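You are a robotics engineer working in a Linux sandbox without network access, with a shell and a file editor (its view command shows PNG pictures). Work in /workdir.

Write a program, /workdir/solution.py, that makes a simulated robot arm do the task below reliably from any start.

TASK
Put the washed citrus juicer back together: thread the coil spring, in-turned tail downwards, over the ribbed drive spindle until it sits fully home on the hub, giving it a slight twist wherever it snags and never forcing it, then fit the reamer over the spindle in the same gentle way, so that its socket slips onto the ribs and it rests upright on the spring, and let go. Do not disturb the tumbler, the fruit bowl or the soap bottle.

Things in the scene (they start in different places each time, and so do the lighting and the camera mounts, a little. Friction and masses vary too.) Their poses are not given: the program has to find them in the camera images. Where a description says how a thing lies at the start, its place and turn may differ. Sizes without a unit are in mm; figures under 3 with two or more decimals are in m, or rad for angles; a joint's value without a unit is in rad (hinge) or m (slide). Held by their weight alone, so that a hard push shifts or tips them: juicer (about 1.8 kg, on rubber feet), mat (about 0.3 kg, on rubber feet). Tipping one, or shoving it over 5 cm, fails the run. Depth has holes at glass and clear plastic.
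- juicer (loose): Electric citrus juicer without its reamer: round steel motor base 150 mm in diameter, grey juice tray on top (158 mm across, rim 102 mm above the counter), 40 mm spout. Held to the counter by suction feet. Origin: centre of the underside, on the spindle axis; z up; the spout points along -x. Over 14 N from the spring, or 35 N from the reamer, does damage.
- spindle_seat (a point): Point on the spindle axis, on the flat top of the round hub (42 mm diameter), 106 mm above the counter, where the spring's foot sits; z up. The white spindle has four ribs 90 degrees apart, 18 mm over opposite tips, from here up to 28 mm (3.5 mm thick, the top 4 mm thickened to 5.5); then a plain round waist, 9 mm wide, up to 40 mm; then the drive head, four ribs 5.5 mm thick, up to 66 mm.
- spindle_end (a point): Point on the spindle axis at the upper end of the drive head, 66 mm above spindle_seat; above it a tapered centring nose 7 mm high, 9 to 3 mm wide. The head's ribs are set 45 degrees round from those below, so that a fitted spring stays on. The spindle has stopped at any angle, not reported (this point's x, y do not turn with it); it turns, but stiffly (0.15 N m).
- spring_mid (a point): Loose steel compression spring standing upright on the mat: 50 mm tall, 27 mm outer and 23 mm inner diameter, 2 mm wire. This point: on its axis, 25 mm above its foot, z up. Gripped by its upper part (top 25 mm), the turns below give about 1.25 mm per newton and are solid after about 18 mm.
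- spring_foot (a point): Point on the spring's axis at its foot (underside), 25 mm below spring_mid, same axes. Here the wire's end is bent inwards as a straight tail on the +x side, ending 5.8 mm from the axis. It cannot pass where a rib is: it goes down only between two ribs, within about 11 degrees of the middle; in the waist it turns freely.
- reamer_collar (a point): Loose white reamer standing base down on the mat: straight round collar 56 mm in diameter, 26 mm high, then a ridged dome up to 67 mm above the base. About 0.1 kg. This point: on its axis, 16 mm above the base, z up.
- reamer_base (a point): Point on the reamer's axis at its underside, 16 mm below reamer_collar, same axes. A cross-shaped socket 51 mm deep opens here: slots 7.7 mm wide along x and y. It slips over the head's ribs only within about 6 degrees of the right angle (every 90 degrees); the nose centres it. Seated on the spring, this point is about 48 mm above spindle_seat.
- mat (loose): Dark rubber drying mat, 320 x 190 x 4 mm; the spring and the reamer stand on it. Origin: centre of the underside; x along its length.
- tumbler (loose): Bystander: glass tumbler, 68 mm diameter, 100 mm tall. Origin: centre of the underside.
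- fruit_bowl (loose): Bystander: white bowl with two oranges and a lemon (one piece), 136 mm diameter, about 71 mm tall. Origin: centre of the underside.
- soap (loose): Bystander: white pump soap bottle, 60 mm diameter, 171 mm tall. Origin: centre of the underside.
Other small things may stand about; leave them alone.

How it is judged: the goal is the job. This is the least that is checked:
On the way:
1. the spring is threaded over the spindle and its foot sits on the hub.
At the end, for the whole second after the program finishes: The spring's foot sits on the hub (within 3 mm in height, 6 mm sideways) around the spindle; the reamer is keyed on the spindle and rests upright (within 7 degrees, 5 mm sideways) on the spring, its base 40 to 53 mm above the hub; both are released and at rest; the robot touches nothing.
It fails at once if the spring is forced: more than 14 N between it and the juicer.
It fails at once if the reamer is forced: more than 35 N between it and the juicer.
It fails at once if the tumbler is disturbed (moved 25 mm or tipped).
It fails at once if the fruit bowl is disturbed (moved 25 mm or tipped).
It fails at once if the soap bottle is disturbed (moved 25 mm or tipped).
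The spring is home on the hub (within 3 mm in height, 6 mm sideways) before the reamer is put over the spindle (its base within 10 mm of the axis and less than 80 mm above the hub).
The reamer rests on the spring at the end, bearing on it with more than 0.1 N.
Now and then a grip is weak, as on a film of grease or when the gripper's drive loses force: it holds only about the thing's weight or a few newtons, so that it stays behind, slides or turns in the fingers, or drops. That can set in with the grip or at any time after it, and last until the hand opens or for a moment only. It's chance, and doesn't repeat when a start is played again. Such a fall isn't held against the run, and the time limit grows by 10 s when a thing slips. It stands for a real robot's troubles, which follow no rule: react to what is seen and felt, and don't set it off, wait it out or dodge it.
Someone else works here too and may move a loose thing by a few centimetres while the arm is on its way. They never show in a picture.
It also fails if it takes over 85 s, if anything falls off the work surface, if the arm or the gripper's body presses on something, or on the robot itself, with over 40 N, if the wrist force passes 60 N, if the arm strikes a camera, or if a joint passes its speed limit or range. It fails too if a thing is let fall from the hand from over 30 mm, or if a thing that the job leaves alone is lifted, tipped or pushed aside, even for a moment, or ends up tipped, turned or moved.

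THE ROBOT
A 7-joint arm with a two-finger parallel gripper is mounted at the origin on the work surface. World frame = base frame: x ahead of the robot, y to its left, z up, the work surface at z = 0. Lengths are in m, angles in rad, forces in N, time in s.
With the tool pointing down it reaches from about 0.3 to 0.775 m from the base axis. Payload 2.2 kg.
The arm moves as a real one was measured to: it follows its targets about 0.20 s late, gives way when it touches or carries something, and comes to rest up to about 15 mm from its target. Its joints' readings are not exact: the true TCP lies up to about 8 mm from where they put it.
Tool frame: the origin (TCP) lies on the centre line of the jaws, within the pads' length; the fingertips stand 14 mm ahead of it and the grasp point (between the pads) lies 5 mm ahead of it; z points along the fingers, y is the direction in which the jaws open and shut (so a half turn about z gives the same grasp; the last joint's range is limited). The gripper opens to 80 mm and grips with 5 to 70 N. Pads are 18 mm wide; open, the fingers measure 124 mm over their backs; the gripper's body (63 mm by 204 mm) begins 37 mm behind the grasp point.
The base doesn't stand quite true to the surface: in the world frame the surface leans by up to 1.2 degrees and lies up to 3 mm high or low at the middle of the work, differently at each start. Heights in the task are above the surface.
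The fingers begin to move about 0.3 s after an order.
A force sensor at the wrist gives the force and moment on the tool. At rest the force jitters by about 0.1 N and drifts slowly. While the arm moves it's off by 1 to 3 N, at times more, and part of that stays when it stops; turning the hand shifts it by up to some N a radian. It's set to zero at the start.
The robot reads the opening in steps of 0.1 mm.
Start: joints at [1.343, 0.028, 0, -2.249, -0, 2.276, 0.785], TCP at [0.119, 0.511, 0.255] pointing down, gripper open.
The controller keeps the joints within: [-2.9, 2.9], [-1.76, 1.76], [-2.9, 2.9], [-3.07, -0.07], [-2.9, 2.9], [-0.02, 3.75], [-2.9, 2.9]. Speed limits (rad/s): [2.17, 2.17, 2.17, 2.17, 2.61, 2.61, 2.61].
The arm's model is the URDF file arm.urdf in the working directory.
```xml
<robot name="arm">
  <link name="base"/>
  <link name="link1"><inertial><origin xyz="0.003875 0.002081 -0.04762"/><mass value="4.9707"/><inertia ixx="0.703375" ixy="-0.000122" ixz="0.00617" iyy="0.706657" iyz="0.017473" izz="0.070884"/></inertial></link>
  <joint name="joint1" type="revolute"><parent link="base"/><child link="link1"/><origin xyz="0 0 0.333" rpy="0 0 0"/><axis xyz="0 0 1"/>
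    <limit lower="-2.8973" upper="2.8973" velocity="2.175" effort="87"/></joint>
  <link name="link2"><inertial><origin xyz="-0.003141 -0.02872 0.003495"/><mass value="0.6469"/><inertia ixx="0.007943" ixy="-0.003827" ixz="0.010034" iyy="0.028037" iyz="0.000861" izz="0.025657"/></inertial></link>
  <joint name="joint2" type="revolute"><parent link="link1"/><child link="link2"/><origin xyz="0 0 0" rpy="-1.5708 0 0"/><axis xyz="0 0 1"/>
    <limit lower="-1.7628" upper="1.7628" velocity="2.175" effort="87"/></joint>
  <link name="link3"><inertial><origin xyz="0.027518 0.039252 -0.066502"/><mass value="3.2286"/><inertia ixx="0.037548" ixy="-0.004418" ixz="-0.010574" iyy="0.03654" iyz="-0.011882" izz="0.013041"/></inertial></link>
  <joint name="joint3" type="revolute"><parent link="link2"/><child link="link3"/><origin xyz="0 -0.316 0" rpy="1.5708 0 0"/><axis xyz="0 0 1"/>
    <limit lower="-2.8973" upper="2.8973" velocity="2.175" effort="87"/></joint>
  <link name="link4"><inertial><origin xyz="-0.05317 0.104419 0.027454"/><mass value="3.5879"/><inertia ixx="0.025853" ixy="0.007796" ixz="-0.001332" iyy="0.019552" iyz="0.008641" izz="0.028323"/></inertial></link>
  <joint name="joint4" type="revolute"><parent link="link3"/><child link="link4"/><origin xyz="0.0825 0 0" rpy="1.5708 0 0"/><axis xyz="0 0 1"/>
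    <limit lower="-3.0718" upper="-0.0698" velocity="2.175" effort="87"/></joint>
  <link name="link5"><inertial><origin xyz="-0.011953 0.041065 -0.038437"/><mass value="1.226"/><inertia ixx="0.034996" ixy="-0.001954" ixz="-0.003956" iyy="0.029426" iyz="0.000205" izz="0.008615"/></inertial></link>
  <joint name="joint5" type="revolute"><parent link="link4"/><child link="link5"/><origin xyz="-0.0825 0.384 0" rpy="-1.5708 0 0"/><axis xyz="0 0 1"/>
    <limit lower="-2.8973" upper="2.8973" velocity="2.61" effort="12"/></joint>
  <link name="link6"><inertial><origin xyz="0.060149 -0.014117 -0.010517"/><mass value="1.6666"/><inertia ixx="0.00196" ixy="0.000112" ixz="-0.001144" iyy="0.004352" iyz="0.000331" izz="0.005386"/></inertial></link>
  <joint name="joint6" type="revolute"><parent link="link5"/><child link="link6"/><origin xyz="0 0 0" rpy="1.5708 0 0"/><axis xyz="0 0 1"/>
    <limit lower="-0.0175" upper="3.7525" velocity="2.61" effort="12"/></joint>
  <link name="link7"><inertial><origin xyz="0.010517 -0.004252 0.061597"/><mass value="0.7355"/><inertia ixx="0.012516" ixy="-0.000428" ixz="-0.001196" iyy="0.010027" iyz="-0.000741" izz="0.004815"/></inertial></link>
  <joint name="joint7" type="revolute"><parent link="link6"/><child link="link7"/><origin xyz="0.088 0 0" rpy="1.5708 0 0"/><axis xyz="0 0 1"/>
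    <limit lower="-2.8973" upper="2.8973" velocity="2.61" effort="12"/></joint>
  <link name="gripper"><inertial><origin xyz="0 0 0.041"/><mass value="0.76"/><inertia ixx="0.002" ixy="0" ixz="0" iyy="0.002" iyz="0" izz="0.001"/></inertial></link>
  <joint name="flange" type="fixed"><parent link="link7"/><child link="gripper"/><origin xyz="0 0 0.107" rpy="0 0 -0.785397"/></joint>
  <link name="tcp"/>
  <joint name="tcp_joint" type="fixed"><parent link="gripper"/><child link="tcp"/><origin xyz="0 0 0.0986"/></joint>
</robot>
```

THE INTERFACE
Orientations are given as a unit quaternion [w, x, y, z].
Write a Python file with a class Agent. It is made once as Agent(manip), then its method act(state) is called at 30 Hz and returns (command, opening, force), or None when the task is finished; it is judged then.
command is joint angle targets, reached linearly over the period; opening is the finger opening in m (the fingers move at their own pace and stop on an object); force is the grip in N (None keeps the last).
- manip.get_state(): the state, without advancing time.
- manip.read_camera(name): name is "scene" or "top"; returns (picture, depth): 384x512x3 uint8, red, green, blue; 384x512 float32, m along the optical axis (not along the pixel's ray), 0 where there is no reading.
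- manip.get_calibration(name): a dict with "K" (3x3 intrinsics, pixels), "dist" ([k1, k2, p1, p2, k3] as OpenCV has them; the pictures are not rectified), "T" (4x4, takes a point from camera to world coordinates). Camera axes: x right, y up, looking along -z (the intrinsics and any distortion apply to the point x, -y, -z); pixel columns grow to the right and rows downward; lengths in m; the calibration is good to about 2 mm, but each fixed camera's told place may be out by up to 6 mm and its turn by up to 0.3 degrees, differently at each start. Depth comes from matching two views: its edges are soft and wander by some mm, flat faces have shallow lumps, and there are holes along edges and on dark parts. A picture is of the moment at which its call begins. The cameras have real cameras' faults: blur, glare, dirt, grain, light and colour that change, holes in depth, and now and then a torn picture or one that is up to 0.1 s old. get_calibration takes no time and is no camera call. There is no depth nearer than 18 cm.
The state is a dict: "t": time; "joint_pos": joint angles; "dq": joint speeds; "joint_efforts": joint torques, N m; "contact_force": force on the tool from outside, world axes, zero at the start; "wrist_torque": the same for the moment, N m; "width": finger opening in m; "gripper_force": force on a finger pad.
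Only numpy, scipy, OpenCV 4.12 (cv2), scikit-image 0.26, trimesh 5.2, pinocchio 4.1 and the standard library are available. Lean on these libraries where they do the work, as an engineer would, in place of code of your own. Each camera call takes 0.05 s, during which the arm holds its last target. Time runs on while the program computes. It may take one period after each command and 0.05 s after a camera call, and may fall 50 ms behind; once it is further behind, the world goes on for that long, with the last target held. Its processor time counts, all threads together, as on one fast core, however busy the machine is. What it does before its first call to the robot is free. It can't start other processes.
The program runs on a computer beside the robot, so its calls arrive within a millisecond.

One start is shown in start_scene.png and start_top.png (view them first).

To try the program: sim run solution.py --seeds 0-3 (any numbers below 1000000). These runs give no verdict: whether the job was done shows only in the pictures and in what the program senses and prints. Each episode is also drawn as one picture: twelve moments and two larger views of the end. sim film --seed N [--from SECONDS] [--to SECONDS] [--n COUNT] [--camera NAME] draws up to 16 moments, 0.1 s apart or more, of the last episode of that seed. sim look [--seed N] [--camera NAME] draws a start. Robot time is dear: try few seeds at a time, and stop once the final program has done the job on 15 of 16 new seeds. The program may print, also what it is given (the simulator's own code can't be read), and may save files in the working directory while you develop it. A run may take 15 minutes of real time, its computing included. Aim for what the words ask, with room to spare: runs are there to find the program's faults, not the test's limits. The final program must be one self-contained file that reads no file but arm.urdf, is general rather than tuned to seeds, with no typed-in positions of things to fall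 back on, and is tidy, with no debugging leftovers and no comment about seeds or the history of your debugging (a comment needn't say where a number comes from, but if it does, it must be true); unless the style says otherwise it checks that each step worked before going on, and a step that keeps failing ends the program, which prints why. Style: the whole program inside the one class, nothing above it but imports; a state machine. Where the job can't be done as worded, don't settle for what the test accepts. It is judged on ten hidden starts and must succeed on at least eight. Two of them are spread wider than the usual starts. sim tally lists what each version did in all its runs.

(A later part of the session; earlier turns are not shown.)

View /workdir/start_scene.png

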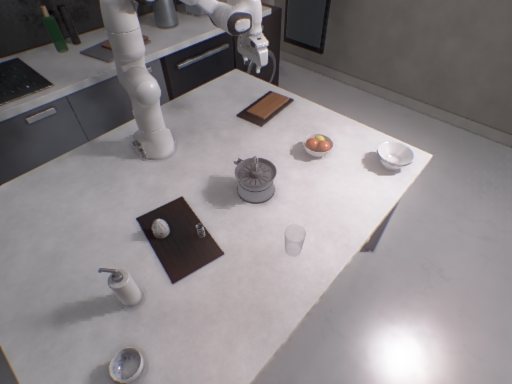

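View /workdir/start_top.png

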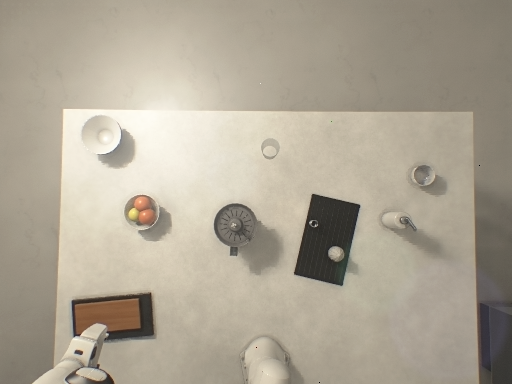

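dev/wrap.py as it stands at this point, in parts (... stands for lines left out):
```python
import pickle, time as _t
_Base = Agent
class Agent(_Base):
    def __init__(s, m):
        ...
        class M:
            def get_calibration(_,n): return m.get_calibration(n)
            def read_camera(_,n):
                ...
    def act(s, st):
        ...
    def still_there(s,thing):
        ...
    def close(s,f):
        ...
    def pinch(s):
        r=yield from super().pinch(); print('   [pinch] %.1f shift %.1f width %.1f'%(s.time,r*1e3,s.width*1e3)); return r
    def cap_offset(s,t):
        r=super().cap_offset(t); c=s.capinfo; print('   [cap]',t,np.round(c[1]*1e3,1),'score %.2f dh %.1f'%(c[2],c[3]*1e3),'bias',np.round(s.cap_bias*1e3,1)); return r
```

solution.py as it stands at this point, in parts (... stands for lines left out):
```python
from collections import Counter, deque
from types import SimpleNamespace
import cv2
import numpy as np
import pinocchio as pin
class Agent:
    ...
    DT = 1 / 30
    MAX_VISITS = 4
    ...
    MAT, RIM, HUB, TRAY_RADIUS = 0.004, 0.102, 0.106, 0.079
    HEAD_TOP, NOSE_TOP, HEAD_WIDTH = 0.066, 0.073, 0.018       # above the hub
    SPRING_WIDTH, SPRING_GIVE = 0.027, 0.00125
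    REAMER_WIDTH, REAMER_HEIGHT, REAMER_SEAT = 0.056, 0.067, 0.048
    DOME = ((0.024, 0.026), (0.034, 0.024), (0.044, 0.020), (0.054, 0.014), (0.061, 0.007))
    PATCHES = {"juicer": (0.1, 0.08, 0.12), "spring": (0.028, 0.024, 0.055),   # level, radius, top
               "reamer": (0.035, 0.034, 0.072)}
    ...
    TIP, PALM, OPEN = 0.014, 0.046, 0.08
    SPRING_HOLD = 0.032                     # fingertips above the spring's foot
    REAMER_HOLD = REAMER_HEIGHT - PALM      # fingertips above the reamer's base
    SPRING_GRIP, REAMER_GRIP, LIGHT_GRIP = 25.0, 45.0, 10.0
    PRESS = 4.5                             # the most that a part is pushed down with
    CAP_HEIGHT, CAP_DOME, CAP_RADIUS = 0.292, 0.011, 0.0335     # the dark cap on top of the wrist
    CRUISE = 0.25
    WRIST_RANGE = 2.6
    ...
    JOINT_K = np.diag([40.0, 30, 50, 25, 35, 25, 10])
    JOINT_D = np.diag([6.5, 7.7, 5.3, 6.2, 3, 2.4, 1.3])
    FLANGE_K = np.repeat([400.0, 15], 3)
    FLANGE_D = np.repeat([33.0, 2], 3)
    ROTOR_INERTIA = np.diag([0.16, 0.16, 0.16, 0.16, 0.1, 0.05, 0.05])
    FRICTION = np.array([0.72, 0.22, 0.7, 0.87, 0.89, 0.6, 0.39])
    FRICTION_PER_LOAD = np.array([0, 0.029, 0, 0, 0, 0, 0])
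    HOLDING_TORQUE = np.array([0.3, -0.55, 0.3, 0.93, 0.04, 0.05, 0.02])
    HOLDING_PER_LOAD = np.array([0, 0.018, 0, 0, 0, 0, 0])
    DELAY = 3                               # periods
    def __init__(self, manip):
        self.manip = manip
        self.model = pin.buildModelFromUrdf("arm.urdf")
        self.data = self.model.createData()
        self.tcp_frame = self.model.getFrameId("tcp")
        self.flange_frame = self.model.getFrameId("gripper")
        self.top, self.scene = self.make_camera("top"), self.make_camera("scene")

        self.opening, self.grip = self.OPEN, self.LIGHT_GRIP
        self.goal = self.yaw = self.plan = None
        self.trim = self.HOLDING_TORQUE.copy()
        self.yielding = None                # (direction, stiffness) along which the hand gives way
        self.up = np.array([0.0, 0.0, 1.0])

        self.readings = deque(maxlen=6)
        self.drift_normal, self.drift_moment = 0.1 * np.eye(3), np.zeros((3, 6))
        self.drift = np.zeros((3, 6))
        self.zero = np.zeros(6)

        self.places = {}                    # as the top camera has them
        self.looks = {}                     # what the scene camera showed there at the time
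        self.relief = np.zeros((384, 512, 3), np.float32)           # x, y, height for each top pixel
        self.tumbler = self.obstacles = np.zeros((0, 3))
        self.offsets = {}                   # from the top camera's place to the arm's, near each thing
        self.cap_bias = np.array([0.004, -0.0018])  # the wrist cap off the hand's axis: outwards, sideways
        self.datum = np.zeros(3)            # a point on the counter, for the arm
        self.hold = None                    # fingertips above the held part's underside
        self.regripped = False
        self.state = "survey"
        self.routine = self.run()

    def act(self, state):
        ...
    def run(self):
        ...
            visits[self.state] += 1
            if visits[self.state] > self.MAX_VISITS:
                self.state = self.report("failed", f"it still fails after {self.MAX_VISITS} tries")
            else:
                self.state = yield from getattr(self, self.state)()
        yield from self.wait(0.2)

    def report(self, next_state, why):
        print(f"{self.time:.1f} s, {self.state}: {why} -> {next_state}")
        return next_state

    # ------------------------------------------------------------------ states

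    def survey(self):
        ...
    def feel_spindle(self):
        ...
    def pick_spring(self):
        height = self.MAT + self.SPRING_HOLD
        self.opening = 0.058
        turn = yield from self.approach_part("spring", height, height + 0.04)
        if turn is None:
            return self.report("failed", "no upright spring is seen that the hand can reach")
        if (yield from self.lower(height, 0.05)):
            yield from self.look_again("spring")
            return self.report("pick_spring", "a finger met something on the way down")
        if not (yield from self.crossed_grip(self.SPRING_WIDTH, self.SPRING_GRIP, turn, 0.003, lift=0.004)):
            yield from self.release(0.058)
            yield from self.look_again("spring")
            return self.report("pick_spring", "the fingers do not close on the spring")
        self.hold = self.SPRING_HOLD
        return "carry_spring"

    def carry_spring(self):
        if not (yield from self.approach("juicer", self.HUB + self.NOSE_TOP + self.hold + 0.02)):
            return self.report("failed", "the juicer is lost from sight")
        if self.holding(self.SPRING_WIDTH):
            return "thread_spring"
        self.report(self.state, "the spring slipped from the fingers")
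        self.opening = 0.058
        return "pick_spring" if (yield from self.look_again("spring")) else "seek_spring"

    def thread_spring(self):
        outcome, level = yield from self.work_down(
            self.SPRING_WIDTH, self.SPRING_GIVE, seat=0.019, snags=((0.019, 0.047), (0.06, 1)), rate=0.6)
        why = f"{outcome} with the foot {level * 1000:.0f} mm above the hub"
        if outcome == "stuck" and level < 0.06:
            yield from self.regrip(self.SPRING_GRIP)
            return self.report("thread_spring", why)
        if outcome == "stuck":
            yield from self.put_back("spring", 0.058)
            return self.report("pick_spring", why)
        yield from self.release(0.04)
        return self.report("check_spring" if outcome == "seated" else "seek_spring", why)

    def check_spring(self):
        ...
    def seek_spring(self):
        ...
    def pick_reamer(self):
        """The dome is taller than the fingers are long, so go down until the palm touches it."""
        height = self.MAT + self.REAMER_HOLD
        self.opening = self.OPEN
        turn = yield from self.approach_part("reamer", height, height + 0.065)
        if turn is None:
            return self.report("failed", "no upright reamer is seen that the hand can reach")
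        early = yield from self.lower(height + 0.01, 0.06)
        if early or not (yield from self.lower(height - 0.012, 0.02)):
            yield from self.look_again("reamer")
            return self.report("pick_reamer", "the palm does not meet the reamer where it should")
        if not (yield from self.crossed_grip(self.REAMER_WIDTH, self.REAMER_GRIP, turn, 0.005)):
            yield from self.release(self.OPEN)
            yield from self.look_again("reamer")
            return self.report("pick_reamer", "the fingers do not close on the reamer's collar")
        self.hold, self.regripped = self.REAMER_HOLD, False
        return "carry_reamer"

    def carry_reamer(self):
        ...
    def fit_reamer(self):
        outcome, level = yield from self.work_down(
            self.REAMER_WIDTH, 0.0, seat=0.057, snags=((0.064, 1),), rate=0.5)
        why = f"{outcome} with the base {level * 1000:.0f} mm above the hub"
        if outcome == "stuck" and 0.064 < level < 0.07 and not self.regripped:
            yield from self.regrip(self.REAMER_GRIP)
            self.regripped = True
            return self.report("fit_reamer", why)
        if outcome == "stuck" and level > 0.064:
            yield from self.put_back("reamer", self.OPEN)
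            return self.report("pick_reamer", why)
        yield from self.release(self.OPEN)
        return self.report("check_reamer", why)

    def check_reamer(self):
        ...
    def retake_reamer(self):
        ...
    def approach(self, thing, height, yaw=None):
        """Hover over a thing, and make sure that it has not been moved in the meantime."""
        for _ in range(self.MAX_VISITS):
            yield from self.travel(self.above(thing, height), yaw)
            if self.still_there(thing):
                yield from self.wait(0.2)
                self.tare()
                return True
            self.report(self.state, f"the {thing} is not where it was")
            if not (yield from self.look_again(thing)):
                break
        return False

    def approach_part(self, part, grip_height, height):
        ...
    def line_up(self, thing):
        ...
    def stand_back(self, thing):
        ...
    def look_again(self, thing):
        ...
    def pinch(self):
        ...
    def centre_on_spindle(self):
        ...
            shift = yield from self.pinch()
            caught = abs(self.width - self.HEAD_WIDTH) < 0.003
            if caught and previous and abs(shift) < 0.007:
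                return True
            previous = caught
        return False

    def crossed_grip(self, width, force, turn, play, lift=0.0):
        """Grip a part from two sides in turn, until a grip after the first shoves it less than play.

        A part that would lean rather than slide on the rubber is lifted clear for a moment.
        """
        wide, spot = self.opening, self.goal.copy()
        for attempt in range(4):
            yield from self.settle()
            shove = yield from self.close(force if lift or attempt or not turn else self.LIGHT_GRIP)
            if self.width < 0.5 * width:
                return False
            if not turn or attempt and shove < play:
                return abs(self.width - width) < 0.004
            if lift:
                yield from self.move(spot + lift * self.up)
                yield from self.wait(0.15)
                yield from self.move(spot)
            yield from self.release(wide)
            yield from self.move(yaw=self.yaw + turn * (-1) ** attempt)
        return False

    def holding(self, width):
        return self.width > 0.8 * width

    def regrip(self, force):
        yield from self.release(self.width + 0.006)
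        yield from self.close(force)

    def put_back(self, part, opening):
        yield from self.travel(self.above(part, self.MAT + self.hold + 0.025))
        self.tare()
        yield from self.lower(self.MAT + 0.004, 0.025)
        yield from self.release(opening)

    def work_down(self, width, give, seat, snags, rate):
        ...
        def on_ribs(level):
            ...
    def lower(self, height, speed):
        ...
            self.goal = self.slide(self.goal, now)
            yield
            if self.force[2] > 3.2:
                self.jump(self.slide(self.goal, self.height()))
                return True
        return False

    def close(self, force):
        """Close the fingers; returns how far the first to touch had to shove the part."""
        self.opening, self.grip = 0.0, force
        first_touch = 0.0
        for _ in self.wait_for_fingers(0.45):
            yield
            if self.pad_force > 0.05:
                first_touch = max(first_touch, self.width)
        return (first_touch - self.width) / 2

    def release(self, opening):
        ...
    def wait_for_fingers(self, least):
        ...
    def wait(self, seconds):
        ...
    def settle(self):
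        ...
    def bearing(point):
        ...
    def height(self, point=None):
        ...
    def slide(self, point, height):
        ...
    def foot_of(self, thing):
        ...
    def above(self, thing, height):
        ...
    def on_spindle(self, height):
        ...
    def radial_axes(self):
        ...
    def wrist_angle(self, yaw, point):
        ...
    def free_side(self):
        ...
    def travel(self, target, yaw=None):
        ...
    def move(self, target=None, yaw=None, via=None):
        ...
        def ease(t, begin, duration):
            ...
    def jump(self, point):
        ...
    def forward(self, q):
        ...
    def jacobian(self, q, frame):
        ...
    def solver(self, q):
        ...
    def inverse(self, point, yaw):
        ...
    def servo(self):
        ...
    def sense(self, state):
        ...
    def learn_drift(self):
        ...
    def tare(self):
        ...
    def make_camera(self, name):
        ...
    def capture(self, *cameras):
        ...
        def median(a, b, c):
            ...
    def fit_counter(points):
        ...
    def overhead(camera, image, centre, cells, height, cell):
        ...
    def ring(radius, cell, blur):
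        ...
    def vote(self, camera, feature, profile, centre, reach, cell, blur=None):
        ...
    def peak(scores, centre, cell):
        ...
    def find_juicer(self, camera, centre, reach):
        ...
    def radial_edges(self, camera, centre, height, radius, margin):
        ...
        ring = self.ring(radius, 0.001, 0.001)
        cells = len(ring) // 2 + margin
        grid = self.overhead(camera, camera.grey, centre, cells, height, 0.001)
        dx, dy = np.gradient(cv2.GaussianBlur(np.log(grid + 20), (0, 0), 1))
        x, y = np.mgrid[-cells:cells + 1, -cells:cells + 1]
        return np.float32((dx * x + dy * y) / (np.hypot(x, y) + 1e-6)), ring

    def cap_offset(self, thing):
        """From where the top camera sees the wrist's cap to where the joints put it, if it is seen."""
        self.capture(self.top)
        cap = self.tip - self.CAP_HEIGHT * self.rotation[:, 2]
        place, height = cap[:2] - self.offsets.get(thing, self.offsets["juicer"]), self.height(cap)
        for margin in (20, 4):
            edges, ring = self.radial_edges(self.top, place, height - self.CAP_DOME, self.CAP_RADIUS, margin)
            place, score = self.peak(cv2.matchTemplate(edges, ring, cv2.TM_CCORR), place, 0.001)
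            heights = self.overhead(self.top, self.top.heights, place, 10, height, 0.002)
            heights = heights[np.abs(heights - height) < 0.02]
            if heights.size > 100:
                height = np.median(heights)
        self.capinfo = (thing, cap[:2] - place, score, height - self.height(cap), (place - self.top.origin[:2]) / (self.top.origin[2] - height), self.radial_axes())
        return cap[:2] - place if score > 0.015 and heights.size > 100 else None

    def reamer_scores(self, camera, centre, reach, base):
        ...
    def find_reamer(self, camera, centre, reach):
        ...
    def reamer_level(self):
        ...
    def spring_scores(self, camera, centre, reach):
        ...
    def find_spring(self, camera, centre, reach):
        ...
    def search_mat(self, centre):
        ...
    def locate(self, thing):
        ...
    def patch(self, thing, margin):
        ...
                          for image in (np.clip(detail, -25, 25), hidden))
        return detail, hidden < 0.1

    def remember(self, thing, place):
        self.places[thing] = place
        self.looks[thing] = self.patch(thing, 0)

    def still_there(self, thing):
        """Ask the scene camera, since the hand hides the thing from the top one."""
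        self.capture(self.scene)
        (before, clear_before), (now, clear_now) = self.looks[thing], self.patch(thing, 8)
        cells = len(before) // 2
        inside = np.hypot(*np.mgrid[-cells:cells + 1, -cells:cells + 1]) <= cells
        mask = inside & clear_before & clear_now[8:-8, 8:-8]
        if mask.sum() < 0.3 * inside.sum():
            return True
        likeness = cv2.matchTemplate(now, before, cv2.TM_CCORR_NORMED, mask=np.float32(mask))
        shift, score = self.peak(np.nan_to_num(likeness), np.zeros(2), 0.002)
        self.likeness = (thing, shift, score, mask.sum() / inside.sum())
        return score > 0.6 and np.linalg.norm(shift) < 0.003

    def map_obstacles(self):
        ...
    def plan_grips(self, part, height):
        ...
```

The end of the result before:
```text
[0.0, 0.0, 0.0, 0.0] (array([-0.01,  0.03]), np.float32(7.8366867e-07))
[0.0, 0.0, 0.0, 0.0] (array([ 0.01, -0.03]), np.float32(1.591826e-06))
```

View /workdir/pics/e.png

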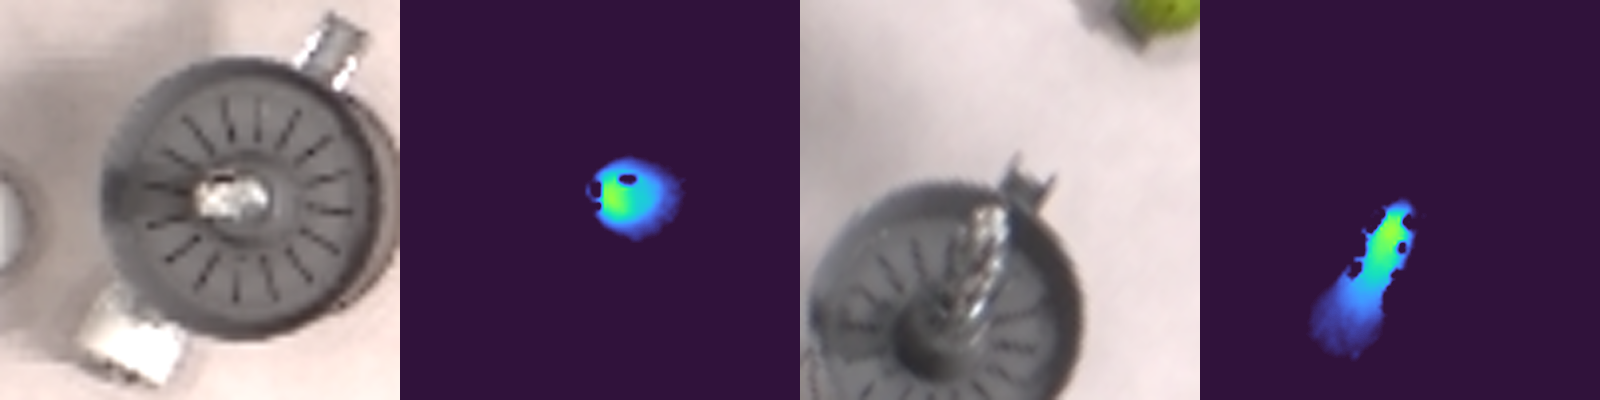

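```bash
cd /workdir; sim film --seed 19 --from 62.6 --to 64.2 --n 12
```

View /workdir/pics/d.png

```text
picture: /workdir/pics/part_1_19.png
```

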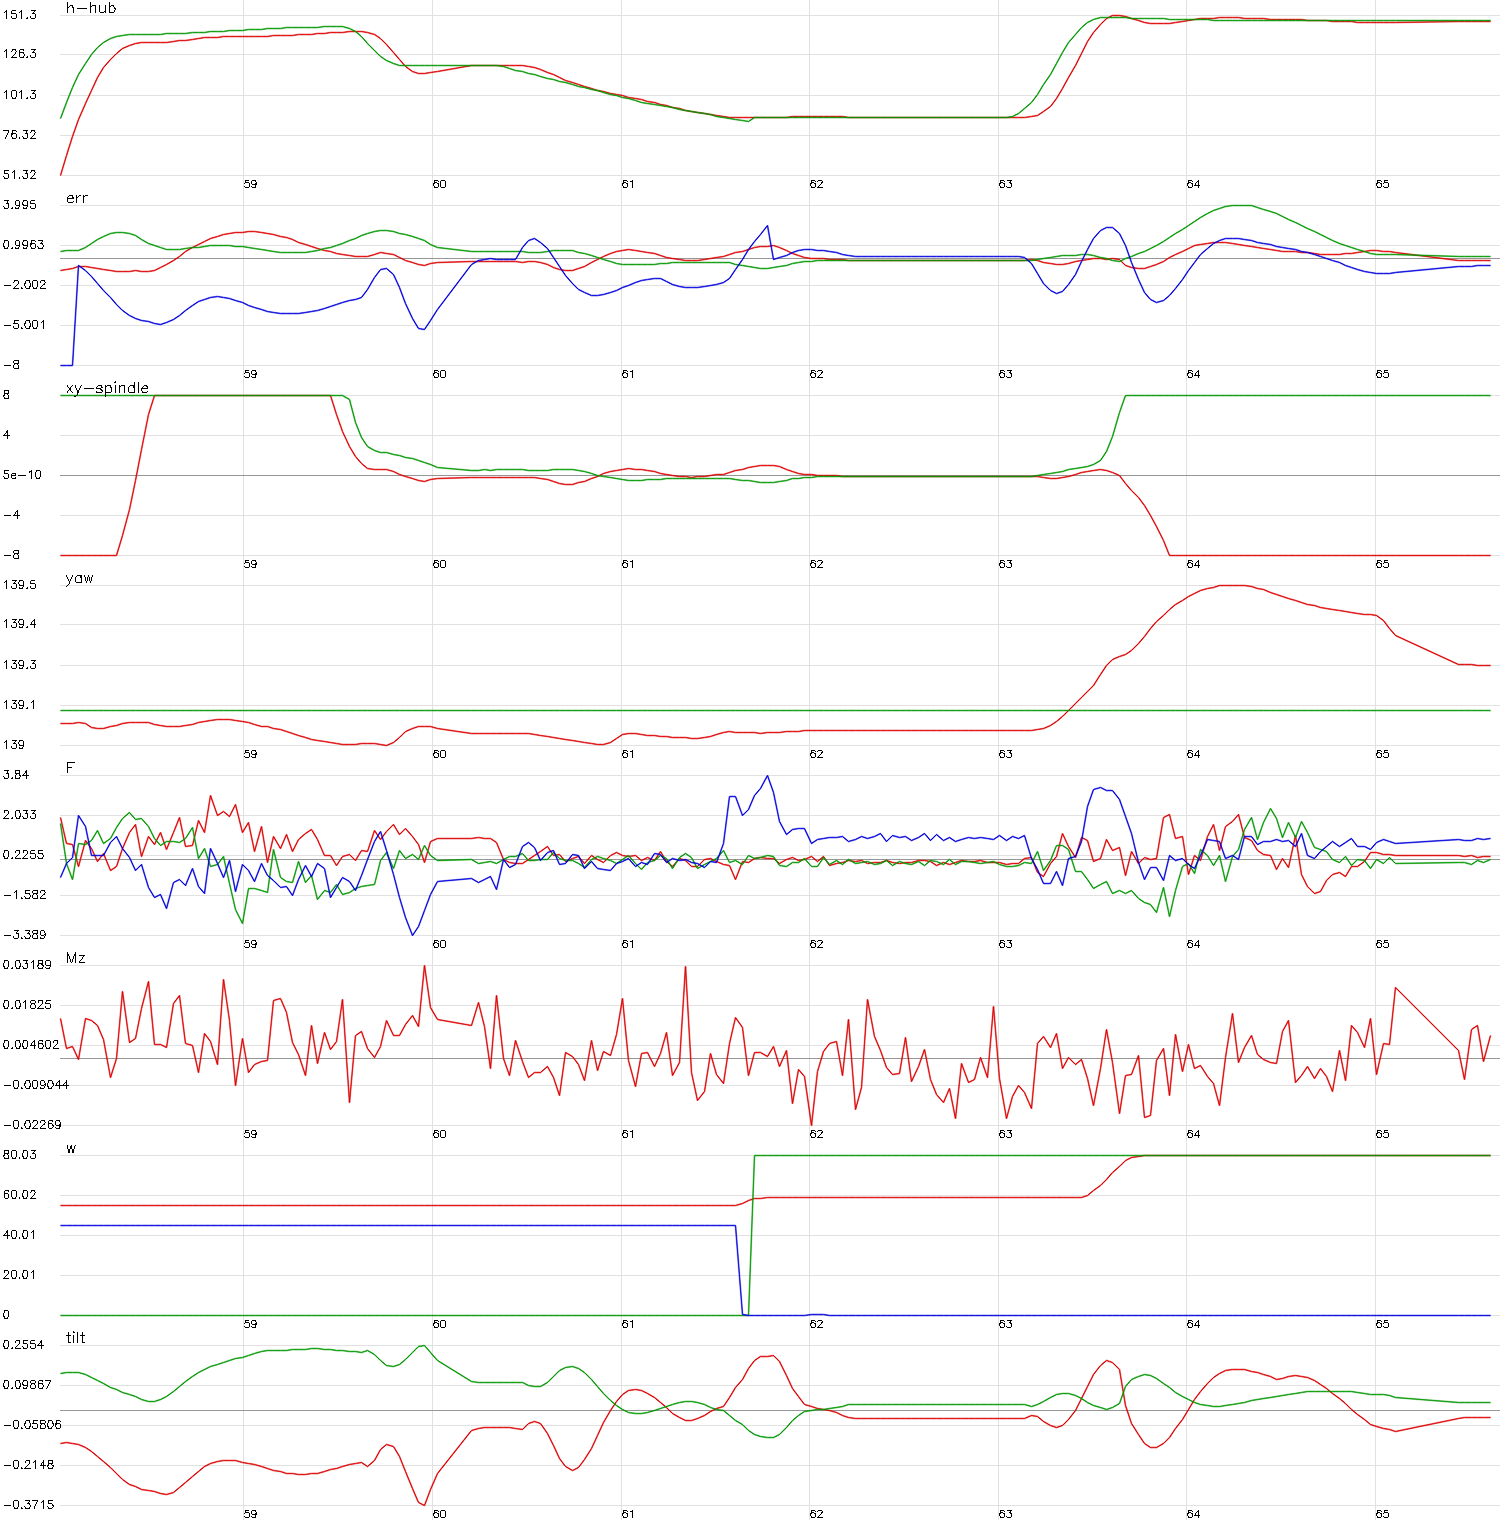

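```bash
cd /workdir; python3 - <<'E'
import re
s=open('solution.py').read()
def rep(a,b):
    global s
    assert s.count(a)==1,(s.count(a),a)
    s=s.replace(a,b)
def between(a,b,new):
    global s
    i=s.index(a);j=s.index(b,i);s=s[:i]+new+s[j:]
between('''        if outcome == "stuck" and 0.064 < level''','''        if outcome == "stuck" and level > 0.064''','')
rep("        self.regripped = False\n","")
rep("self.hold, self.regripped = self.REAMER_HOLD, False","self.hold = self.REAMER_HOLD")
rep("            yield from self.regrip(self.SPRING_GRIP)\n","            yield from self.release(self.width + 0.006)\n            yield from self.close(self.SPRING_GRIP)\n")
between("    def regrip(","    def put_back","")
between("    def crossed_grip(","    def holding(",'''    def crossed_grip(self, width, force, turn, play, leans=False):
        """Grip a part from two sides in turn until it is centred, and lift it off the mat.

        It is centred once a grip after the first shoves it less than play. A part that leans
        rather than slides on the rubber is lifted clear in every grip.
        """
        wide, spot = self.opening, self.goal.copy()
        for attempt in range(5):
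            first = attempt == 0 and turn != 0
            yield from self.settle()
            shove = yield from self.close(self.LIGHT_GRIP if first and not leans else force)
            if not self.holding(width):
                return False
            centred = not first and (shove < play or turn == 0) and abs(self.width - width) < 0.004
            if centred or leans:
                yield from self.move(spot + self.up * (0.012 if centred else 0.004))
                yield from self.wait(0.15)
                if not self.holding(width):
                    return False
                if centred and self.pad_force > 0.7 * force:
                    return True
                if centred:
                    self.say("the grip feels weak")
                    yield from self.lower(self.height(spot), 0.025)
                else:
                    yield from self.move(spot)
            yield from self.release(wide)
            yield from self.move(spot, self.yaw + turn * (-1) ** attempt)
        return False

''')
rep("0.003, lift=0.004)","0.003, leans=True)")
rep("the fingers do not close on the spring","the spring does not come up with the fingers")
rep("the fingers do not close on the reamer's collar","the reamer does not come up with the fingers")
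between("    def report(","    # ---",'''    def say(self, what):
        print(f"{self.time:.1f} s, {self.state}: {what}")

    def report(self, next_state, why):
        self.say(f"{why} -> {next_state}")
        return next_state

''')
s=s.replace("self.report(self.state, ","self.say(")
s=re.sub(r"        self\.(likeness|capinfo) = .*\n","",s)
open('solution.py','w').write(s)
s=open('dev/wrap.py').read()
s=s[:s.index("    def still_there")]+s[s.index("    def close("):s.index("    def cap_offset")]
s+="""    def cap_offset(s,t):
        r=super().cap_offset(t)
        if r is None: print('   [nocap]',t)
        return r
"""
open('dev/wrap.py','w').write(s)
E
cat solution.py
```

```text
from collections import Counter, deque
from types import SimpleNamespace

import cv2
import numpy as np
import pinocchio as pin


class Agent:
    """Puts the spring and the reamer back on the juicer's spindle.

    The cameras place things to within a centimetre or so. The spindle is then found by touch,
    which also ties the top camera to the arm. Each part is centred in the hand by two crossed
    grips, lowered under a force limit, and twisted only while it snags.

    A state machine: each state is a generator that yields once per control period and returns
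    the name of the next state. Heights are above the counter, or above the hub where said.
    """

    DT = 1 / 30
    MAX_VISITS = 4

    # The things.
    MAT, RIM, HUB, TRAY_RADIUS = 0.004, 0.102, 0.106, 0.079
    HEAD_TOP, NOSE_TOP, HEAD_WIDTH = 0.066, 0.073, 0.018       # above the hub
    SPRING_WIDTH, SPRING_GIVE = 0.027, 0.00125
    REAMER_WIDTH, REAMER_HEIGHT, REAMER_SEAT = 0.056, 0.067, 0.048
    DOME = ((0.024, 0.026), (0.034, 0.024), (0.044, 0.020), (0.054, 0.014), (0.061, 0.007))
    PATCHES = {"juicer": (0.1, 0.08, 0.12), "spring": (0.028, 0.024, 0.055),   # level, radius, top
               "reamer": (0.035, 0.034, 0.072)}

    # The hand. Positions are those of the point between the fingertips.
    TIP, PALM, OPEN = 0.014, 0.046, 0.08
    SPRING_HOLD = 0.032                     # fingertips above the spring's foot
    REAMER_HOLD = REAMER_HEIGHT - PALM      # fingertips above the reamer's base
    SPRING_GRIP, REAMER_GRIP, LIGHT_GRIP = 25.0, 45.0, 10.0
    PRESS = 4.5                             # the most that a part is pushed down with
    CAP_HEIGHT, CAP_DOME, CAP_RADIUS = 0.292, 0.011, 0.0335     # the dark cap on top of the wrist
    CRUISE = 0.25
    WRIST_RANGE = 2.6

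    # The arm's own controller and friction, fitted to logged joint torques.
    JOINT_K = np.diag([40.0, 30, 50, 25, 35, 25, 10])
    JOINT_D = np.diag([6.5, 7.7, 5.3, 6.2, 3, 2.4, 1.3])
    FLANGE_K = np.repeat([400.0, 15], 3)
    FLANGE_D = np.repeat([33.0, 2], 3)
    ROTOR_INERTIA = np.diag([0.16, 0.16, 0.16, 0.16, 0.1, 0.05, 0.05])
    FRICTION = np.array([0.72, 0.22, 0.7, 0.87, 0.89, 0.6, 0.39])
    FRICTION_PER_LOAD = np.array([0, 0.029, 0, 0, 0, 0, 0])
    HOLDING_TORQUE = np.array([0.3, -0.55, 0.3, 0.93, 0.04, 0.05, 0.02])
    HOLDING_PER_LOAD = np.array([0, 0.018, 0, 0, 0, 0, 0])
    DELAY = 3                               # periods

    def __init__(self, manip):
        self.manip = manip
        self.model = pin.buildModelFromUrdf("arm.urdf")
        self.data = self.model.createData()
        self.tcp_frame = self.model.getFrameId("tcp")
        self.flange_frame = self.model.getFrameId("gripper")
        self.top, self.scene = self.make_camera("top"), self.make_camera("scene")

        self.opening, self.grip = self.OPEN, self.LIGHT_GRIP
        self.goal = self.yaw = self.plan = None
        self.trim = self.HOLDING_TORQUE.copy()
        self.yielding = None                # (direction, stiffness) along which the hand gives way
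        self.up = np.array([0.0, 0.0, 1.0])

        self.readings = deque(maxlen=6)
        self.drift_normal, self.drift_moment = 0.1 * np.eye(3), np.zeros((3, 6))
        self.drift = np.zeros((3, 6))
        self.zero = np.zeros(6)

        self.places = {}                    # as the top camera has them
        self.looks = {}                     # what the scene camera showed there at the time
        self.relief = np.zeros((384, 512, 3), np.float32)           # x, y, height for each top pixel
        self.tumbler = self.obstacles = np.zeros((0, 3))
        self.offsets = {}                   # from the top camera's place to the arm's, near each thing
        self.cap_bias = np.array([0.004, -0.0018])  # the wrist cap off the hand's axis: outwards, sideways
        self.datum = np.zeros(3)            # a point on the counter, for the arm
        self.hold = None                    # fingertips above the held part's underside
        self.state = "survey"
        self.routine = self.run()

    def act(self, state):
        self.sense(state)
        if next(self.routine, "over") == "over":
            return None
        return self.servo(), self.opening, self.grip

    def run(self):
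        visits = Counter()
        while self.state not in ("done", "failed"):
            visits[self.state] += 1
            if visits[self.state] > self.MAX_VISITS:
                self.state = self.report("failed", f"it still fails after {self.MAX_VISITS} tries")
            else:
                self.state = yield from getattr(self, self.state)()
        yield from self.wait(0.2)

    def say(self, what):
        print(f"{self.time:.1f} s, {self.state}: {what}")

    def report(self, next_state, why):
        self.say(f"{why} -> {next_state}")
        return next_state

    # ------------------------------------------------------------------ states

    def survey(self):
        """Find everything while the arm is out of the way."""
        self.capture(self.top, self.scene)
        lean = (self.top.plane + self.scene.plane)[:2] / 2
        self.up = np.append(-lean, 1) / np.hypot(np.linalg.norm(lean), 1)
        juicer = self.find_juicer(self.top, self.top.origin[:2], 0.5)
        other = None if juicer is None else self.find_juicer(self.scene, juicer, 0.04)
        if other is None:
            yield from self.wait(0.2)
            return self.report("survey", "the juicer is not seen by both cameras")
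        self.scene.shift = other - juicer
        self.offsets["juicer"] = 0.4 * self.scene.shift
        self.remember("juicer", juicer)
        self.datum = np.append(juicer, 0)
        for part in ("reamer", "spring"):
            if not self.locate(part):
                self.scene.shift = np.zeros(2)
                yield from self.wait(0.2)
                return self.report("survey", f"the {part} is not seen on the mat")
        self.datum[:2] = (juicer + self.places["spring"]) / 2
        self.map_obstacles()
        return "feel_spindle"

    def feel_spindle(self):
        """Pinch the drive head from two sides for its axis, then touch its nose for its height."""
        self.opening = 0.064
        if not (yield from self.approach("juicer", self.HUB + self.NOSE_TOP + 0.022, self.yaw - 0.5)):
            return self.report("failed", "the juicer is lost from sight")
        yield from self.line_up("juicer")
        blocked = yield from self.lower(self.HUB + 0.046, 0.06)
        yield from self.wait(0.2)
        if blocked or not self.still_there("juicer"):
            yield from self.look_again("juicer")
            return self.report("feel_spindle", "the spindle is not between the fingers")
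        centred = yield from self.centre_on_spindle()
        yield from self.release(0.04)
        if not (centred and self.still_there("juicer")):
            yield from self.look_again("juicer")
            return self.report("feel_spindle", "the pinches do not agree with the pictures")
        axis, touch = self.goal.copy(), self.HUB + self.NOSE_TOP - self.PALM
        cap_offset = self.cap_offset("juicer")
        yield from self.wait(0.2)
        self.tare()
        if not (yield from self.lower(touch - 0.016, 0.02)) or self.height() > touch + 0.015:
            return self.report("feel_spindle", "the palm does not meet the spindle's nose")
        self.datum = self.tip - self.up * touch
        self.offsets["juicer"] = self.slide(axis, 0)[:2] - self.foot_of("juicer")
        if cap_offset is not None:
            self.cap_bias = (self.offsets["juicer"] - cap_offset) @ self.radial_axes()
        return self.report("pick_spring", "the spindle is found")

    def pick_spring(self):
        height = self.MAT + self.SPRING_HOLD
        self.opening = 0.058
        turn = yield from self.approach_part("spring", height, height + 0.04)
        if turn is None:
            return self.report("failed", "no upright spring is seen that the hand can reach")
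        if (yield from self.lower(height, 0.05)):
            yield from self.look_again("spring")
            return self.report("pick_spring", "a finger met something on the way down")
        if not (yield from self.crossed_grip(self.SPRING_WIDTH, self.SPRING_GRIP, turn, 0.003, leans=True)):
            yield from self.release(0.058)
            yield from self.look_again("spring")
            return self.report("pick_spring", "the spring does not come up with the fingers")
        self.hold = self.SPRING_HOLD
        return "carry_spring"

    def carry_spring(self):
        if not (yield from self.approach("juicer", self.HUB + self.NOSE_TOP + self.hold + 0.02)):
            return self.report("failed", "the juicer is lost from sight")
        if self.holding(self.SPRING_WIDTH):
            return "thread_spring"
        self.say("the spring slipped from the fingers")
        self.opening = 0.058
        return "pick_spring" if (yield from self.look_again("spring")) else "seek_spring"

    def thread_spring(self):
        outcome, level = yield from self.work_down(
            self.SPRING_WIDTH, self.SPRING_GIVE, seat=0.019, snags=((0.019, 0.047), (0.06, 1)), rate=0.6)
        why = f"{outcome} with the foot {level * 1000:.0f} mm above the hub"
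        if outcome == "stuck" and level < 0.06:
            yield from self.release(self.width + 0.006)
            yield from self.close(self.SPRING_GRIP)
            return self.report("thread_spring", why)
        if outcome == "stuck":
            yield from self.put_back("spring", 0.058)
            return self.report("pick_spring", why)
        yield from self.release(0.04)
        return self.report("check_spring" if outcome == "seated" else "seek_spring", why)

    def check_spring(self):
        """Pinch just above a seated spring: the fingers must find the bare drive head."""
        yield from self.move(self.on_spindle(self.HUB + 0.058))
        yield from self.pinch()
        if self.holding(self.SPRING_WIDTH):
            self.grip, self.hold = self.SPRING_GRIP, 0.03
            return self.report("thread_spring", "the spring is still up on the ribs")
        yield from self.release(0.04)
        return self.report("pick_reamer", "the spring is home")

    def seek_spring(self):
        """Feel down the spindle for a spring that was dropped over it."""
        self.opening = 0.05
        yield from self.approach("juicer", self.HUB + self.NOSE_TOP + 0.03)
        for level in (0.058, self.SPRING_HOLD):
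            on_top = yield from self.lower(self.HUB + level, 0.03)
            yield from self.pinch()
            if self.holding(self.SPRING_WIDTH) and level == self.SPRING_HOLD:
                yield from self.release(0.04)
                return self.report("check_spring", "the spring fell down the spindle")
            if self.holding(self.SPRING_WIDTH):
                self.grip = self.SPRING_GRIP
                self.hold = self.height() - self.HUB - self.HEAD_TOP if on_top else 0.03
                return self.report("thread_spring", "the spring is caught on the ribs")
            yield from self.release(0.05)
        return self.report("failed", "the spring is neither upright on the mat nor on the spindle")

    def pick_reamer(self):
        """The dome is taller than the fingers are long, so go down until the palm touches it."""
        height = self.MAT + self.REAMER_HOLD
        self.opening = self.OPEN
        turn = yield from self.approach_part("reamer", height, height + 0.065)
        if turn is None:
            return self.report("failed", "no upright reamer is seen that the hand can reach")
        early = yield from self.lower(height + 0.01, 0.06)
        if early or not (yield from self.lower(height - 0.012, 0.02)):
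            yield from self.look_again("reamer")
            return self.report("pick_reamer", "the palm does not meet the reamer where it should")
        if not (yield from self.crossed_grip(self.REAMER_WIDTH, self.REAMER_GRIP, turn, 0.005)):
            yield from self.release(self.OPEN)
            yield from self.look_again("reamer")
            return self.report("pick_reamer", "the reamer does not come up with the fingers")
        self.hold = self.REAMER_HOLD
        return "carry_reamer"

    def carry_reamer(self):
        if not (yield from self.approach("juicer", self.HUB + self.NOSE_TOP + self.hold + 0.026)):
            return self.report("failed", "the juicer is lost from sight")
        if self.holding(self.REAMER_WIDTH):
            return "fit_reamer"
        self.opening = self.OPEN
        return self.report("check_reamer", "the reamer slipped from the fingers")

    def fit_reamer(self):
        outcome, level = yield from self.work_down(
            self.REAMER_WIDTH, 0.0, seat=0.057, snags=((0.064, 1),), rate=0.5)
        why = f"{outcome} with the base {level * 1000:.0f} mm above the hub"
        if outcome == "stuck" and level > 0.064:
            yield from self.put_back("reamer", self.OPEN)
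            return self.report("pick_reamer", why)
        yield from self.release(self.OPEN)
        return self.report("check_reamer", why)

    def check_reamer(self):
        """Stand back and see at what height the reamer is on the spindle, if it is there."""
        yield from self.stand_back("juicer")
        self.capture(self.top, self.scene)
        level = self.reamer_level()
        if level is None and self.locate("reamer"):
            return self.report("pick_reamer", "the reamer is not on the spindle")
        if level is None:
            return self.report("failed", "the reamer is not seen upright anywhere")
        why = f"the reamer is seen about {level * 1000:.0f} mm above the hub"
        return self.report("done" if level == self.REAMER_SEAT else "retake_reamer", why)

    def retake_reamer(self):
        """Feel the height of a reamer left on the spindle, and grip it again if it is too high."""
        self.opening, self.hold = self.OPEN, self.REAMER_HOLD
        yield from self.approach("juicer", self.HUB + self.NOSE_TOP + self.REAMER_HEIGHT + 0.01)
        yield from self.lower(self.HUB + self.hold + 0.085, 0.06)
        touched = yield from self.lower(self.HUB + self.hold + 0.036, 0.02)
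        if not touched:
            return self.report("failed", "the reamer is not felt on the spindle")
        if self.height() - self.HUB - self.hold < self.REAMER_SEAT + 0.004:
            yield from self.stand_back("juicer")
            return self.report("done", "the reamer is felt to rest on the spring")
        yield from self.close(self.REAMER_GRIP)
        return self.report("fit_reamer", "the reamer is gripped again")

    # ------------------------------------------------------------------ skills

    def approach(self, thing, height, yaw=None):
        """Hover over a thing, and make sure that it has not been moved in the meantime."""
        for _ in range(self.MAX_VISITS):
            yield from self.travel(self.above(thing, height), yaw)
            if self.still_there(thing):
< truncated lines 295-690 >
...ft_moment) * [1, 1, 0, 1, 1, 1]
        self.zero = np.mean([wrench - heading @ self.drift for heading, wrench in self.readings], axis=0)
        self.force = self.torque = np.zeros(3)

    # ------------------------------------------------------------------ sight

    def make_camera(self, name):
        calibration = self.manip.get_calibration(name)
        K, dist, pose = (np.array(calibration[key], float) for key in ("K", "dist", "T"))
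        axes = pose[:3, :3] * [1, -1, -1]
        pixels = np.dstack(np.meshgrid(np.arange(512.0), np.arange(384.0)))
        normal = cv2.undistortPoints(pixels.reshape(-1, 1, 2), K, dist).reshape(pixels.shape)
        rays = np.dstack([normal, np.ones(pixels.shape[:2])]) @ axes.T
        return SimpleNamespace(name=name, K=K, dist=dist, axes=axes, origin=pose[:3, 3],
                               rays=rays.astype(np.float32), plane=None, shift=np.zeros(2))

    def capture(self, *cameras):
        """The median of three pictures, which drops a torn one, and each pixel's height."""
        def median(a, b, c):
            return np.maximum(np.minimum(a, b), np.minimum(np.maximum(a, b), c))

        for camera in cameras:
            pictures, depths = zip(*(self.manip.read_camera(camera.name) for _ in range(3)))
            camera.rgb, depth = median(*pictures), median(*depths)
            camera.grey = cv2.cvtColor(camera.rgb, cv2.COLOR_RGB2GRAY)
            camera.holes = depth <= 0
            camera.points = camera.origin.astype(np.float32) + camera.rays * depth[..., None]
            if camera.plane is None:
                camera.plane = self.fit_counter(camera.points[::3, ::3].reshape(-1, 3))
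            heights = camera.points @ np.float32([*-camera.plane[:2], 1]) - np.float32(camera.plane[2])
            camera.heights = np.where(camera.holes, np.float32(0), heights)

    @staticmethod
    def fit_counter(points):
        """z = a x + b y + c through the counter within the arm's reach."""
        reach = np.hypot(points[:, 0], points[:, 1])
        points = points[(points[:, 0] > 0.15) & (reach < 0.85) & (np.abs(points[:, 2]) < 0.035)]
        design, keep = np.column_stack([points[:, :2], np.ones(len(points))]), slice(None)
        for _ in range(4):
            plane = np.linalg.lstsq(design[keep], points[keep, 2], rcond=None)[0]
            keep = np.abs(design @ plane - points[:, 2]) < 0.008
        return plane

    @staticmethod
    def overhead(camera, image, centre, cells, height, cell):
        """The image laid out on a level grid (rows along x) at the given height."""
        steps = np.arange(-cells, cells + 1) * cell
        x, y = np.meshgrid(*(c + steps for c in centre + camera.shift), indexing="ij")
        z = camera.plane[0] * x + camera.plane[1] * y + camera.plane[2] + height
        local = ((np.dstack([x, y, z]) - camera.origin) @ camera.axes).astype(np.float32)
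        u, v = local[..., 0] / local[..., 2], local[..., 1] / local[..., 2]
        k1, k2, p1, p2, k3 = camera.dist.astype(np.float32)
        (fx, _, cx), (_, fy, cy) = camera.K[:2].astype(np.float32)
        r2 = u * u + v * v
        radial = 1 + r2 * (k1 + r2 * (k2 + r2 * k3))
        columns = fx * (u * radial + 2 * p1 * u * v + p2 * (r2 + 2 * u * u)) + cx
        rows = fy * (v * radial + p1 * (r2 + 2 * v * v) + 2 * p2 * u * v) + cy
        return cv2.remap(image.astype(np.float32), columns, rows, cv2.INTER_LINEAR)

    @staticmethod
    def ring(radius, cell, blur):
        cells = int((radius + 3 * blur) / cell)
        distance = np.hypot(*np.mgrid[-cells:cells + 1, -cells:cells + 1]) * cell
        kernel = np.exp(-0.5 * ((distance - radius) / blur) ** 2)
        return (kernel / kernel.sum()).astype(np.float32)

    def vote(self, camera, feature, profile, centre, reach, cell, blur=None):
        """For each place of an upright round body, the feature's mean over its (height, radius) rings."""
        total = 0
        for height, radius in profile:
            ring = self.ring(radius, cell, blur or cell)
            image = feature(height) if callable(feature) else feature
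            grid = self.overhead(camera, image, centre, round(reach / cell) + len(ring) // 2, height, cell)
            total = total + cv2.matchTemplate(grid, ring, cv2.TM_CCORR)
        return total / len(profile)

    @staticmethod
    def peak(scores, centre, cell):
        """The place and value of a score map's maximum, interpolated between cells."""
        i, j = np.unravel_index(scores.argmax(), scores.shape)
        place = np.array([i, j], float)
        if 0 < min(i, j) and max(i, j) < len(scores) - 1:
            for axis, (a, b, c) in enumerate((scores[i - 1:i + 2, j], scores[i, j - 1:j + 2])):
                place[axis] += 0.5 * (a - c) / (a - 2 * b + c - 1e-9)
        return centre + (place - len(scores) // 2) * cell, scores[i, j]

    def find_juicer(self, camera, centre, reach):
        """The tray as a raised disc in depth, refined on its rim's edge in the picture."""
        tray = np.abs(camera.heights - 0.097) < 0.014
        scores = self.vote(camera, tray, [(0.1, 0.045), (0.1, 0.06), (0.1, 0.072)], centre, reach, 0.004)
        scores -= 0.7 * self.vote(camera, tray, [(0.1, 0.087)], centre, reach, 0.004)
        rough, score = self.peak(scores, centre, 0.004)
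        if score < 0.45:
            return None
        edges, ring = self.radial_edges(camera, rough, self.RIM, self.TRAY_RADIUS, 8)
        return self.peak(cv2.matchTemplate(np.sqrt(np.abs(edges)), ring, cv2.TM_CCORR), rough, 0.001)[0]

    def radial_edges(self, camera, centre, height, radius, margin):
        """The outward rise of brightness on a 1 mm grid, and a ring to match against it."""
        ring = self.ring(radius, 0.001, 0.001)
        cells = len(ring) // 2 + margin
        grid = self.overhead(camera, camera.grey, centre, cells, height, 0.001)
        dx, dy = np.gradient(cv2.GaussianBlur(np.log(grid + 20), (0, 0), 1))
        x, y = np.mgrid[-cells:cells + 1, -cells:cells + 1]
        return np.float32((dx * x + dy * y) / (np.hypot(x, y) + 1e-6)), ring

    def cap_offset(self, thing):
        """From where the top camera sees the wrist's cap to where the joints put it, if it is seen."""
        self.capture(self.top)
        cap = self.tip - self.CAP_HEIGHT * self.rotation[:, 2]
        place, height = cap[:2] - self.offsets.get(thing, self.offsets["juicer"]), self.height(cap)
        for margin in (20, 4):
            edges, ring = self.radial_edges(self.top, place, height - self.CAP_DOME, self.CAP_RADIUS, margin)
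            place, score = self.peak(cv2.matchTemplate(edges, ring, cv2.TM_CCORR), place, 0.001)
            heights = self.overhead(self.top, self.top.heights, place, 10, height, 0.002)
            heights = heights[np.abs(heights - height) < 0.02]
            if heights.size > 100:
                height = np.median(heights)
        return cap[:2] - place if score > 0.015 and heights.size > 100 else None

    def reamer_scores(self, camera, centre, reach, base):
        """How well a pale, free-standing dome on the given level fits at each place."""
        pale = cv2.cvtColor(cv2.blur(camera.rgb, (3, 3)), cv2.COLOR_RGB2HSV)[..., 1] < 90
        profile = [(base + height, radius) for height, radius in self.DOME]
        scores = self.vote(camera, lambda height: pale * np.exp(-((camera.heights - height) / 0.008) ** 2),
                           profile, centre, reach, 0.003)
        beside = np.abs(camera.heights - base - 0.044) < 0.022
        return scores - 0.5 * self.vote(camera, beside, [(base + 0.036, 0.05)], centre, reach, 0.003)

    def find_reamer(self, camera, centre, reach):
        """A dome in depth, refined on its bright outline in the picture."""
        rough, score = self.peak(self.reamer_scores(camera, centre, reach, self.MAT), centre, 0.003)
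        if score < 0.3:
            return None
        edges, ring = self.radial_edges(camera, rough, 0.022, 0.029, 5)
        return self.peak(cv2.matchTemplate(-edges, ring, cv2.TM_CCORR), rough, 0.001)[0]

    def reamer_level(self):
        """How far above the hub both cameras put the base of a reamer on the spindle, if any."""
        levels = (self.REAMER_SEAT, (self.REAMER_SEAT + self.HEAD_TOP) / 2, self.HEAD_TOP + 0.003)
        scores = [np.mean([self.reamer_scores(camera, self.places["juicer"], 0.006, self.HUB + level).max()
                           for camera in (self.top, self.scene)]) for level in levels]
        return levels[np.argmax(scores)] if max(scores) > 0.25 else None

    def spring_scores(self, camera, centre, reach):
        """The spring shows as fine contrast on a small cylinder, and as a low bump in depth."""
        contrast = cv2.absdiff(camera.grey, cv2.medianBlur(camera.grey, 9))
        contrast = np.sqrt(np.maximum(contrast.astype(np.float32) - 4, 0))
        coils = [(height, 0.0125) for height in (0.008, 0.018, 0.028, 0.038, 0.046, 0.053)]
        glint = self.vote(camera, contrast, coils, centre, reach, 0.002)
        glint -= self.vote(camera, contrast, [(0.01, 0.026), (0.05, 0.026)], centre, reach, 0.002, 0.004)
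        raised = np.clip((camera.heights - 0.006) / 0.012, -0.4, 1) * ~camera.holes
        bump = self.vote(camera, raised * (camera.heights < 0.05), [(0.02, 0.008), (0.04, 0.008)],
                         centre, reach, 0.002, 0.004)
        bump -= self.vote(camera, raised, [(0.03, 0.034)], centre, reach, 0.002, 0.004)
        return glint / 3 + bump

    def find_spring(self, camera, centre, reach):
        place, score = self.peak(self.spring_scores(camera, centre, reach), centre, 0.002)
        return place if score > 0.7 else None

    def search_mat(self, centre):
        """The spring's rough place, from both cameras together, among places on the dark mat."""
        cells = 150
        grey = self.overhead(self.top, self.top.grey, centre, cells, self.MAT, 0.002)
        dark = cv2.medianBlur(np.uint8(grey < 0.55 * np.percentile(grey, 70)), 31)
        scores = sum(self.spring_scores(camera, centre, cells * 0.002) for camera in (self.top, self.scene))
        away = np.hypot(*np.mgrid[-cells:cells + 1, -cells:cells + 1]) * 0.002 > 0.045
        place, score = self.peak(cv2.GaussianBlur(scores, (0, 0), 1.5) * dark * away, centre, 0.002)
        return place if score > 1.4 else None

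    def locate(self, thing):
        """Update a thing's place from the latest pictures of both cameras."""
        find = getattr(self, "find_" + thing)
        if thing == "spring":
            centre = self.search_mat(self.places["reamer"])
            place = None if centre is None else find(self.top, centre, 0.012)
        else:
            place = find(self.top, self.places.get(thing, self.top.origin[:2]), 0.5)
        if place is None:
            return False
        self.remember(thing, place)
        return True

    def patch(self, thing, margin):
        """The scene camera's fine detail around a thing's place, and where nothing taller hides it."""
        scene, (level, radius, top) = self.scene, self.PATCHES[thing]
        detail = scene.grey.astype(np.float32) - cv2.medianBlur(scene.grey, 9)
        hidden = cv2.dilate(np.uint8(scene.heights > top + 0.015), np.ones((9, 9)))
        cells = round(radius / 0.002) + margin
        detail, hidden = (self.overhead(scene, image, self.places[thing], cells, level, 0.002)
                          for image in (np.clip(detail, -25, 25), hidden))
        return detail, hidden < 0.1

    def remember(self, thing, place):
        self.places[thing] = place
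        self.looks[thing] = self.patch(thing, 0)

    def still_there(self, thing):
        """Ask the scene camera, since the hand hides the thing from the top one."""
        self.capture(self.scene)
        (before, clear_before), (now, clear_now) = self.looks[thing], self.patch(thing, 8)
        cells = len(before) // 2
        inside = np.hypot(*np.mgrid[-cells:cells + 1, -cells:cells + 1]) <= cells
        mask = inside & clear_before & clear_now[8:-8, 8:-8]
        if mask.sum() < 0.3 * inside.sum():
            return True
        likeness = cv2.matchTemplate(now, before, cv2.TM_CCORR_NORMED, mask=np.float32(mask))
        shift, score = self.peak(np.nan_to_num(likeness), np.zeros(2), 0.002)
        return score > 0.6 and np.linalg.norm(shift) < 0.003

    def map_obstacles(self):
        """Note what stands on the counter, keeping the older view of what the arm now hides."""
        top = self.top
        clear = [cv2.dilate(np.uint8(camera.heights > 0.2), np.ones((15, 15))) == 0 for camera in (top, self.scene)]
        self.relief[clear[0]] = np.dstack([top.points[..., :2], top.heights])[clear[0]]
        raised = cv2.erode(np.uint8(self.relief[..., 2] > 0.015), np.ones((2, 2))) > 0

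        # The tumbler is a hole in both cameras' depth.
        wall, centre = [(height, 0.028) for height in (0.03, 0.06, 0.09)], top.origin[:2]
        scores = [self.vote(camera, camera.holes & seen, wall, centre, 0.5, 0.005)
                  for camera, seen in zip((top, self.scene), clear)]
        place, score = self.peak(np.minimum(*scores), centre, 0.005)
        if score > (0.5 if len(self.tumbler) else 0.2):
            angles = np.linspace(0, 2 * np.pi, 40)
            self.tumbler = np.append(place, 0.1) + 0.036 * np.column_stack([np.cos(angles), np.sin(angles), 0 * angles])
        self.obstacles = np.vstack([self.relief[raised], self.tumbler])

    def plan_grips(self, part, height):
        """The yaw of the first grip and the turn to the second that keep the hand clear of things."""
        place = self.places[part]
        relative = self.obstacles[:, :2] - place
        distance = np.linalg.norm(relative, axis=1)
        near = (distance > 0.038) & (distance < 0.16)
        relative, tops = relative[near], self.obstacles[near, 2]

        step = np.radians(5)
        yaws = self.bearing(place) + np.pi / 4 + np.arange(-self.WRIST_RANGE, self.WRIST_RANGE, step)
        across = np.abs(relative @ [np.cos(yaws), np.sin(yaws)])
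        along = np.abs(relative @ [-np.sin(yaws), np.cos(yaws)])
        room = np.full(len(yaws), 0.025)
        for half_x, half_y, underside in ((0.032, 0.102, height + self.PALM),
                                          (0.012, self.opening / 2 + 0.022, height)):
            gap = np.hypot(np.maximum(across - half_x, 0), np.maximum(along - half_y, 0))
            room = np.minimum(room, gap[tops > underside - 0.012].min(axis=0, initial=1))

        for steps, least in ((18, 0.01), (14, 0.008), (10, 0.008), (0, 0.003)):
            swept = np.lib.stride_tricks.sliding_window_view(room, steps + 1).min(axis=1)
            if swept.max() > least:
                firsts = yaws[:len(swept)][swept > swept.max() - 0.002]
                options = [(yaw, steps * step) for yaw in firsts]
                options += [(yaw + turn, -turn) for yaw, turn in options]
                return min(options, key=lambda option: abs(option[0] - self.yaw))
        return None
```

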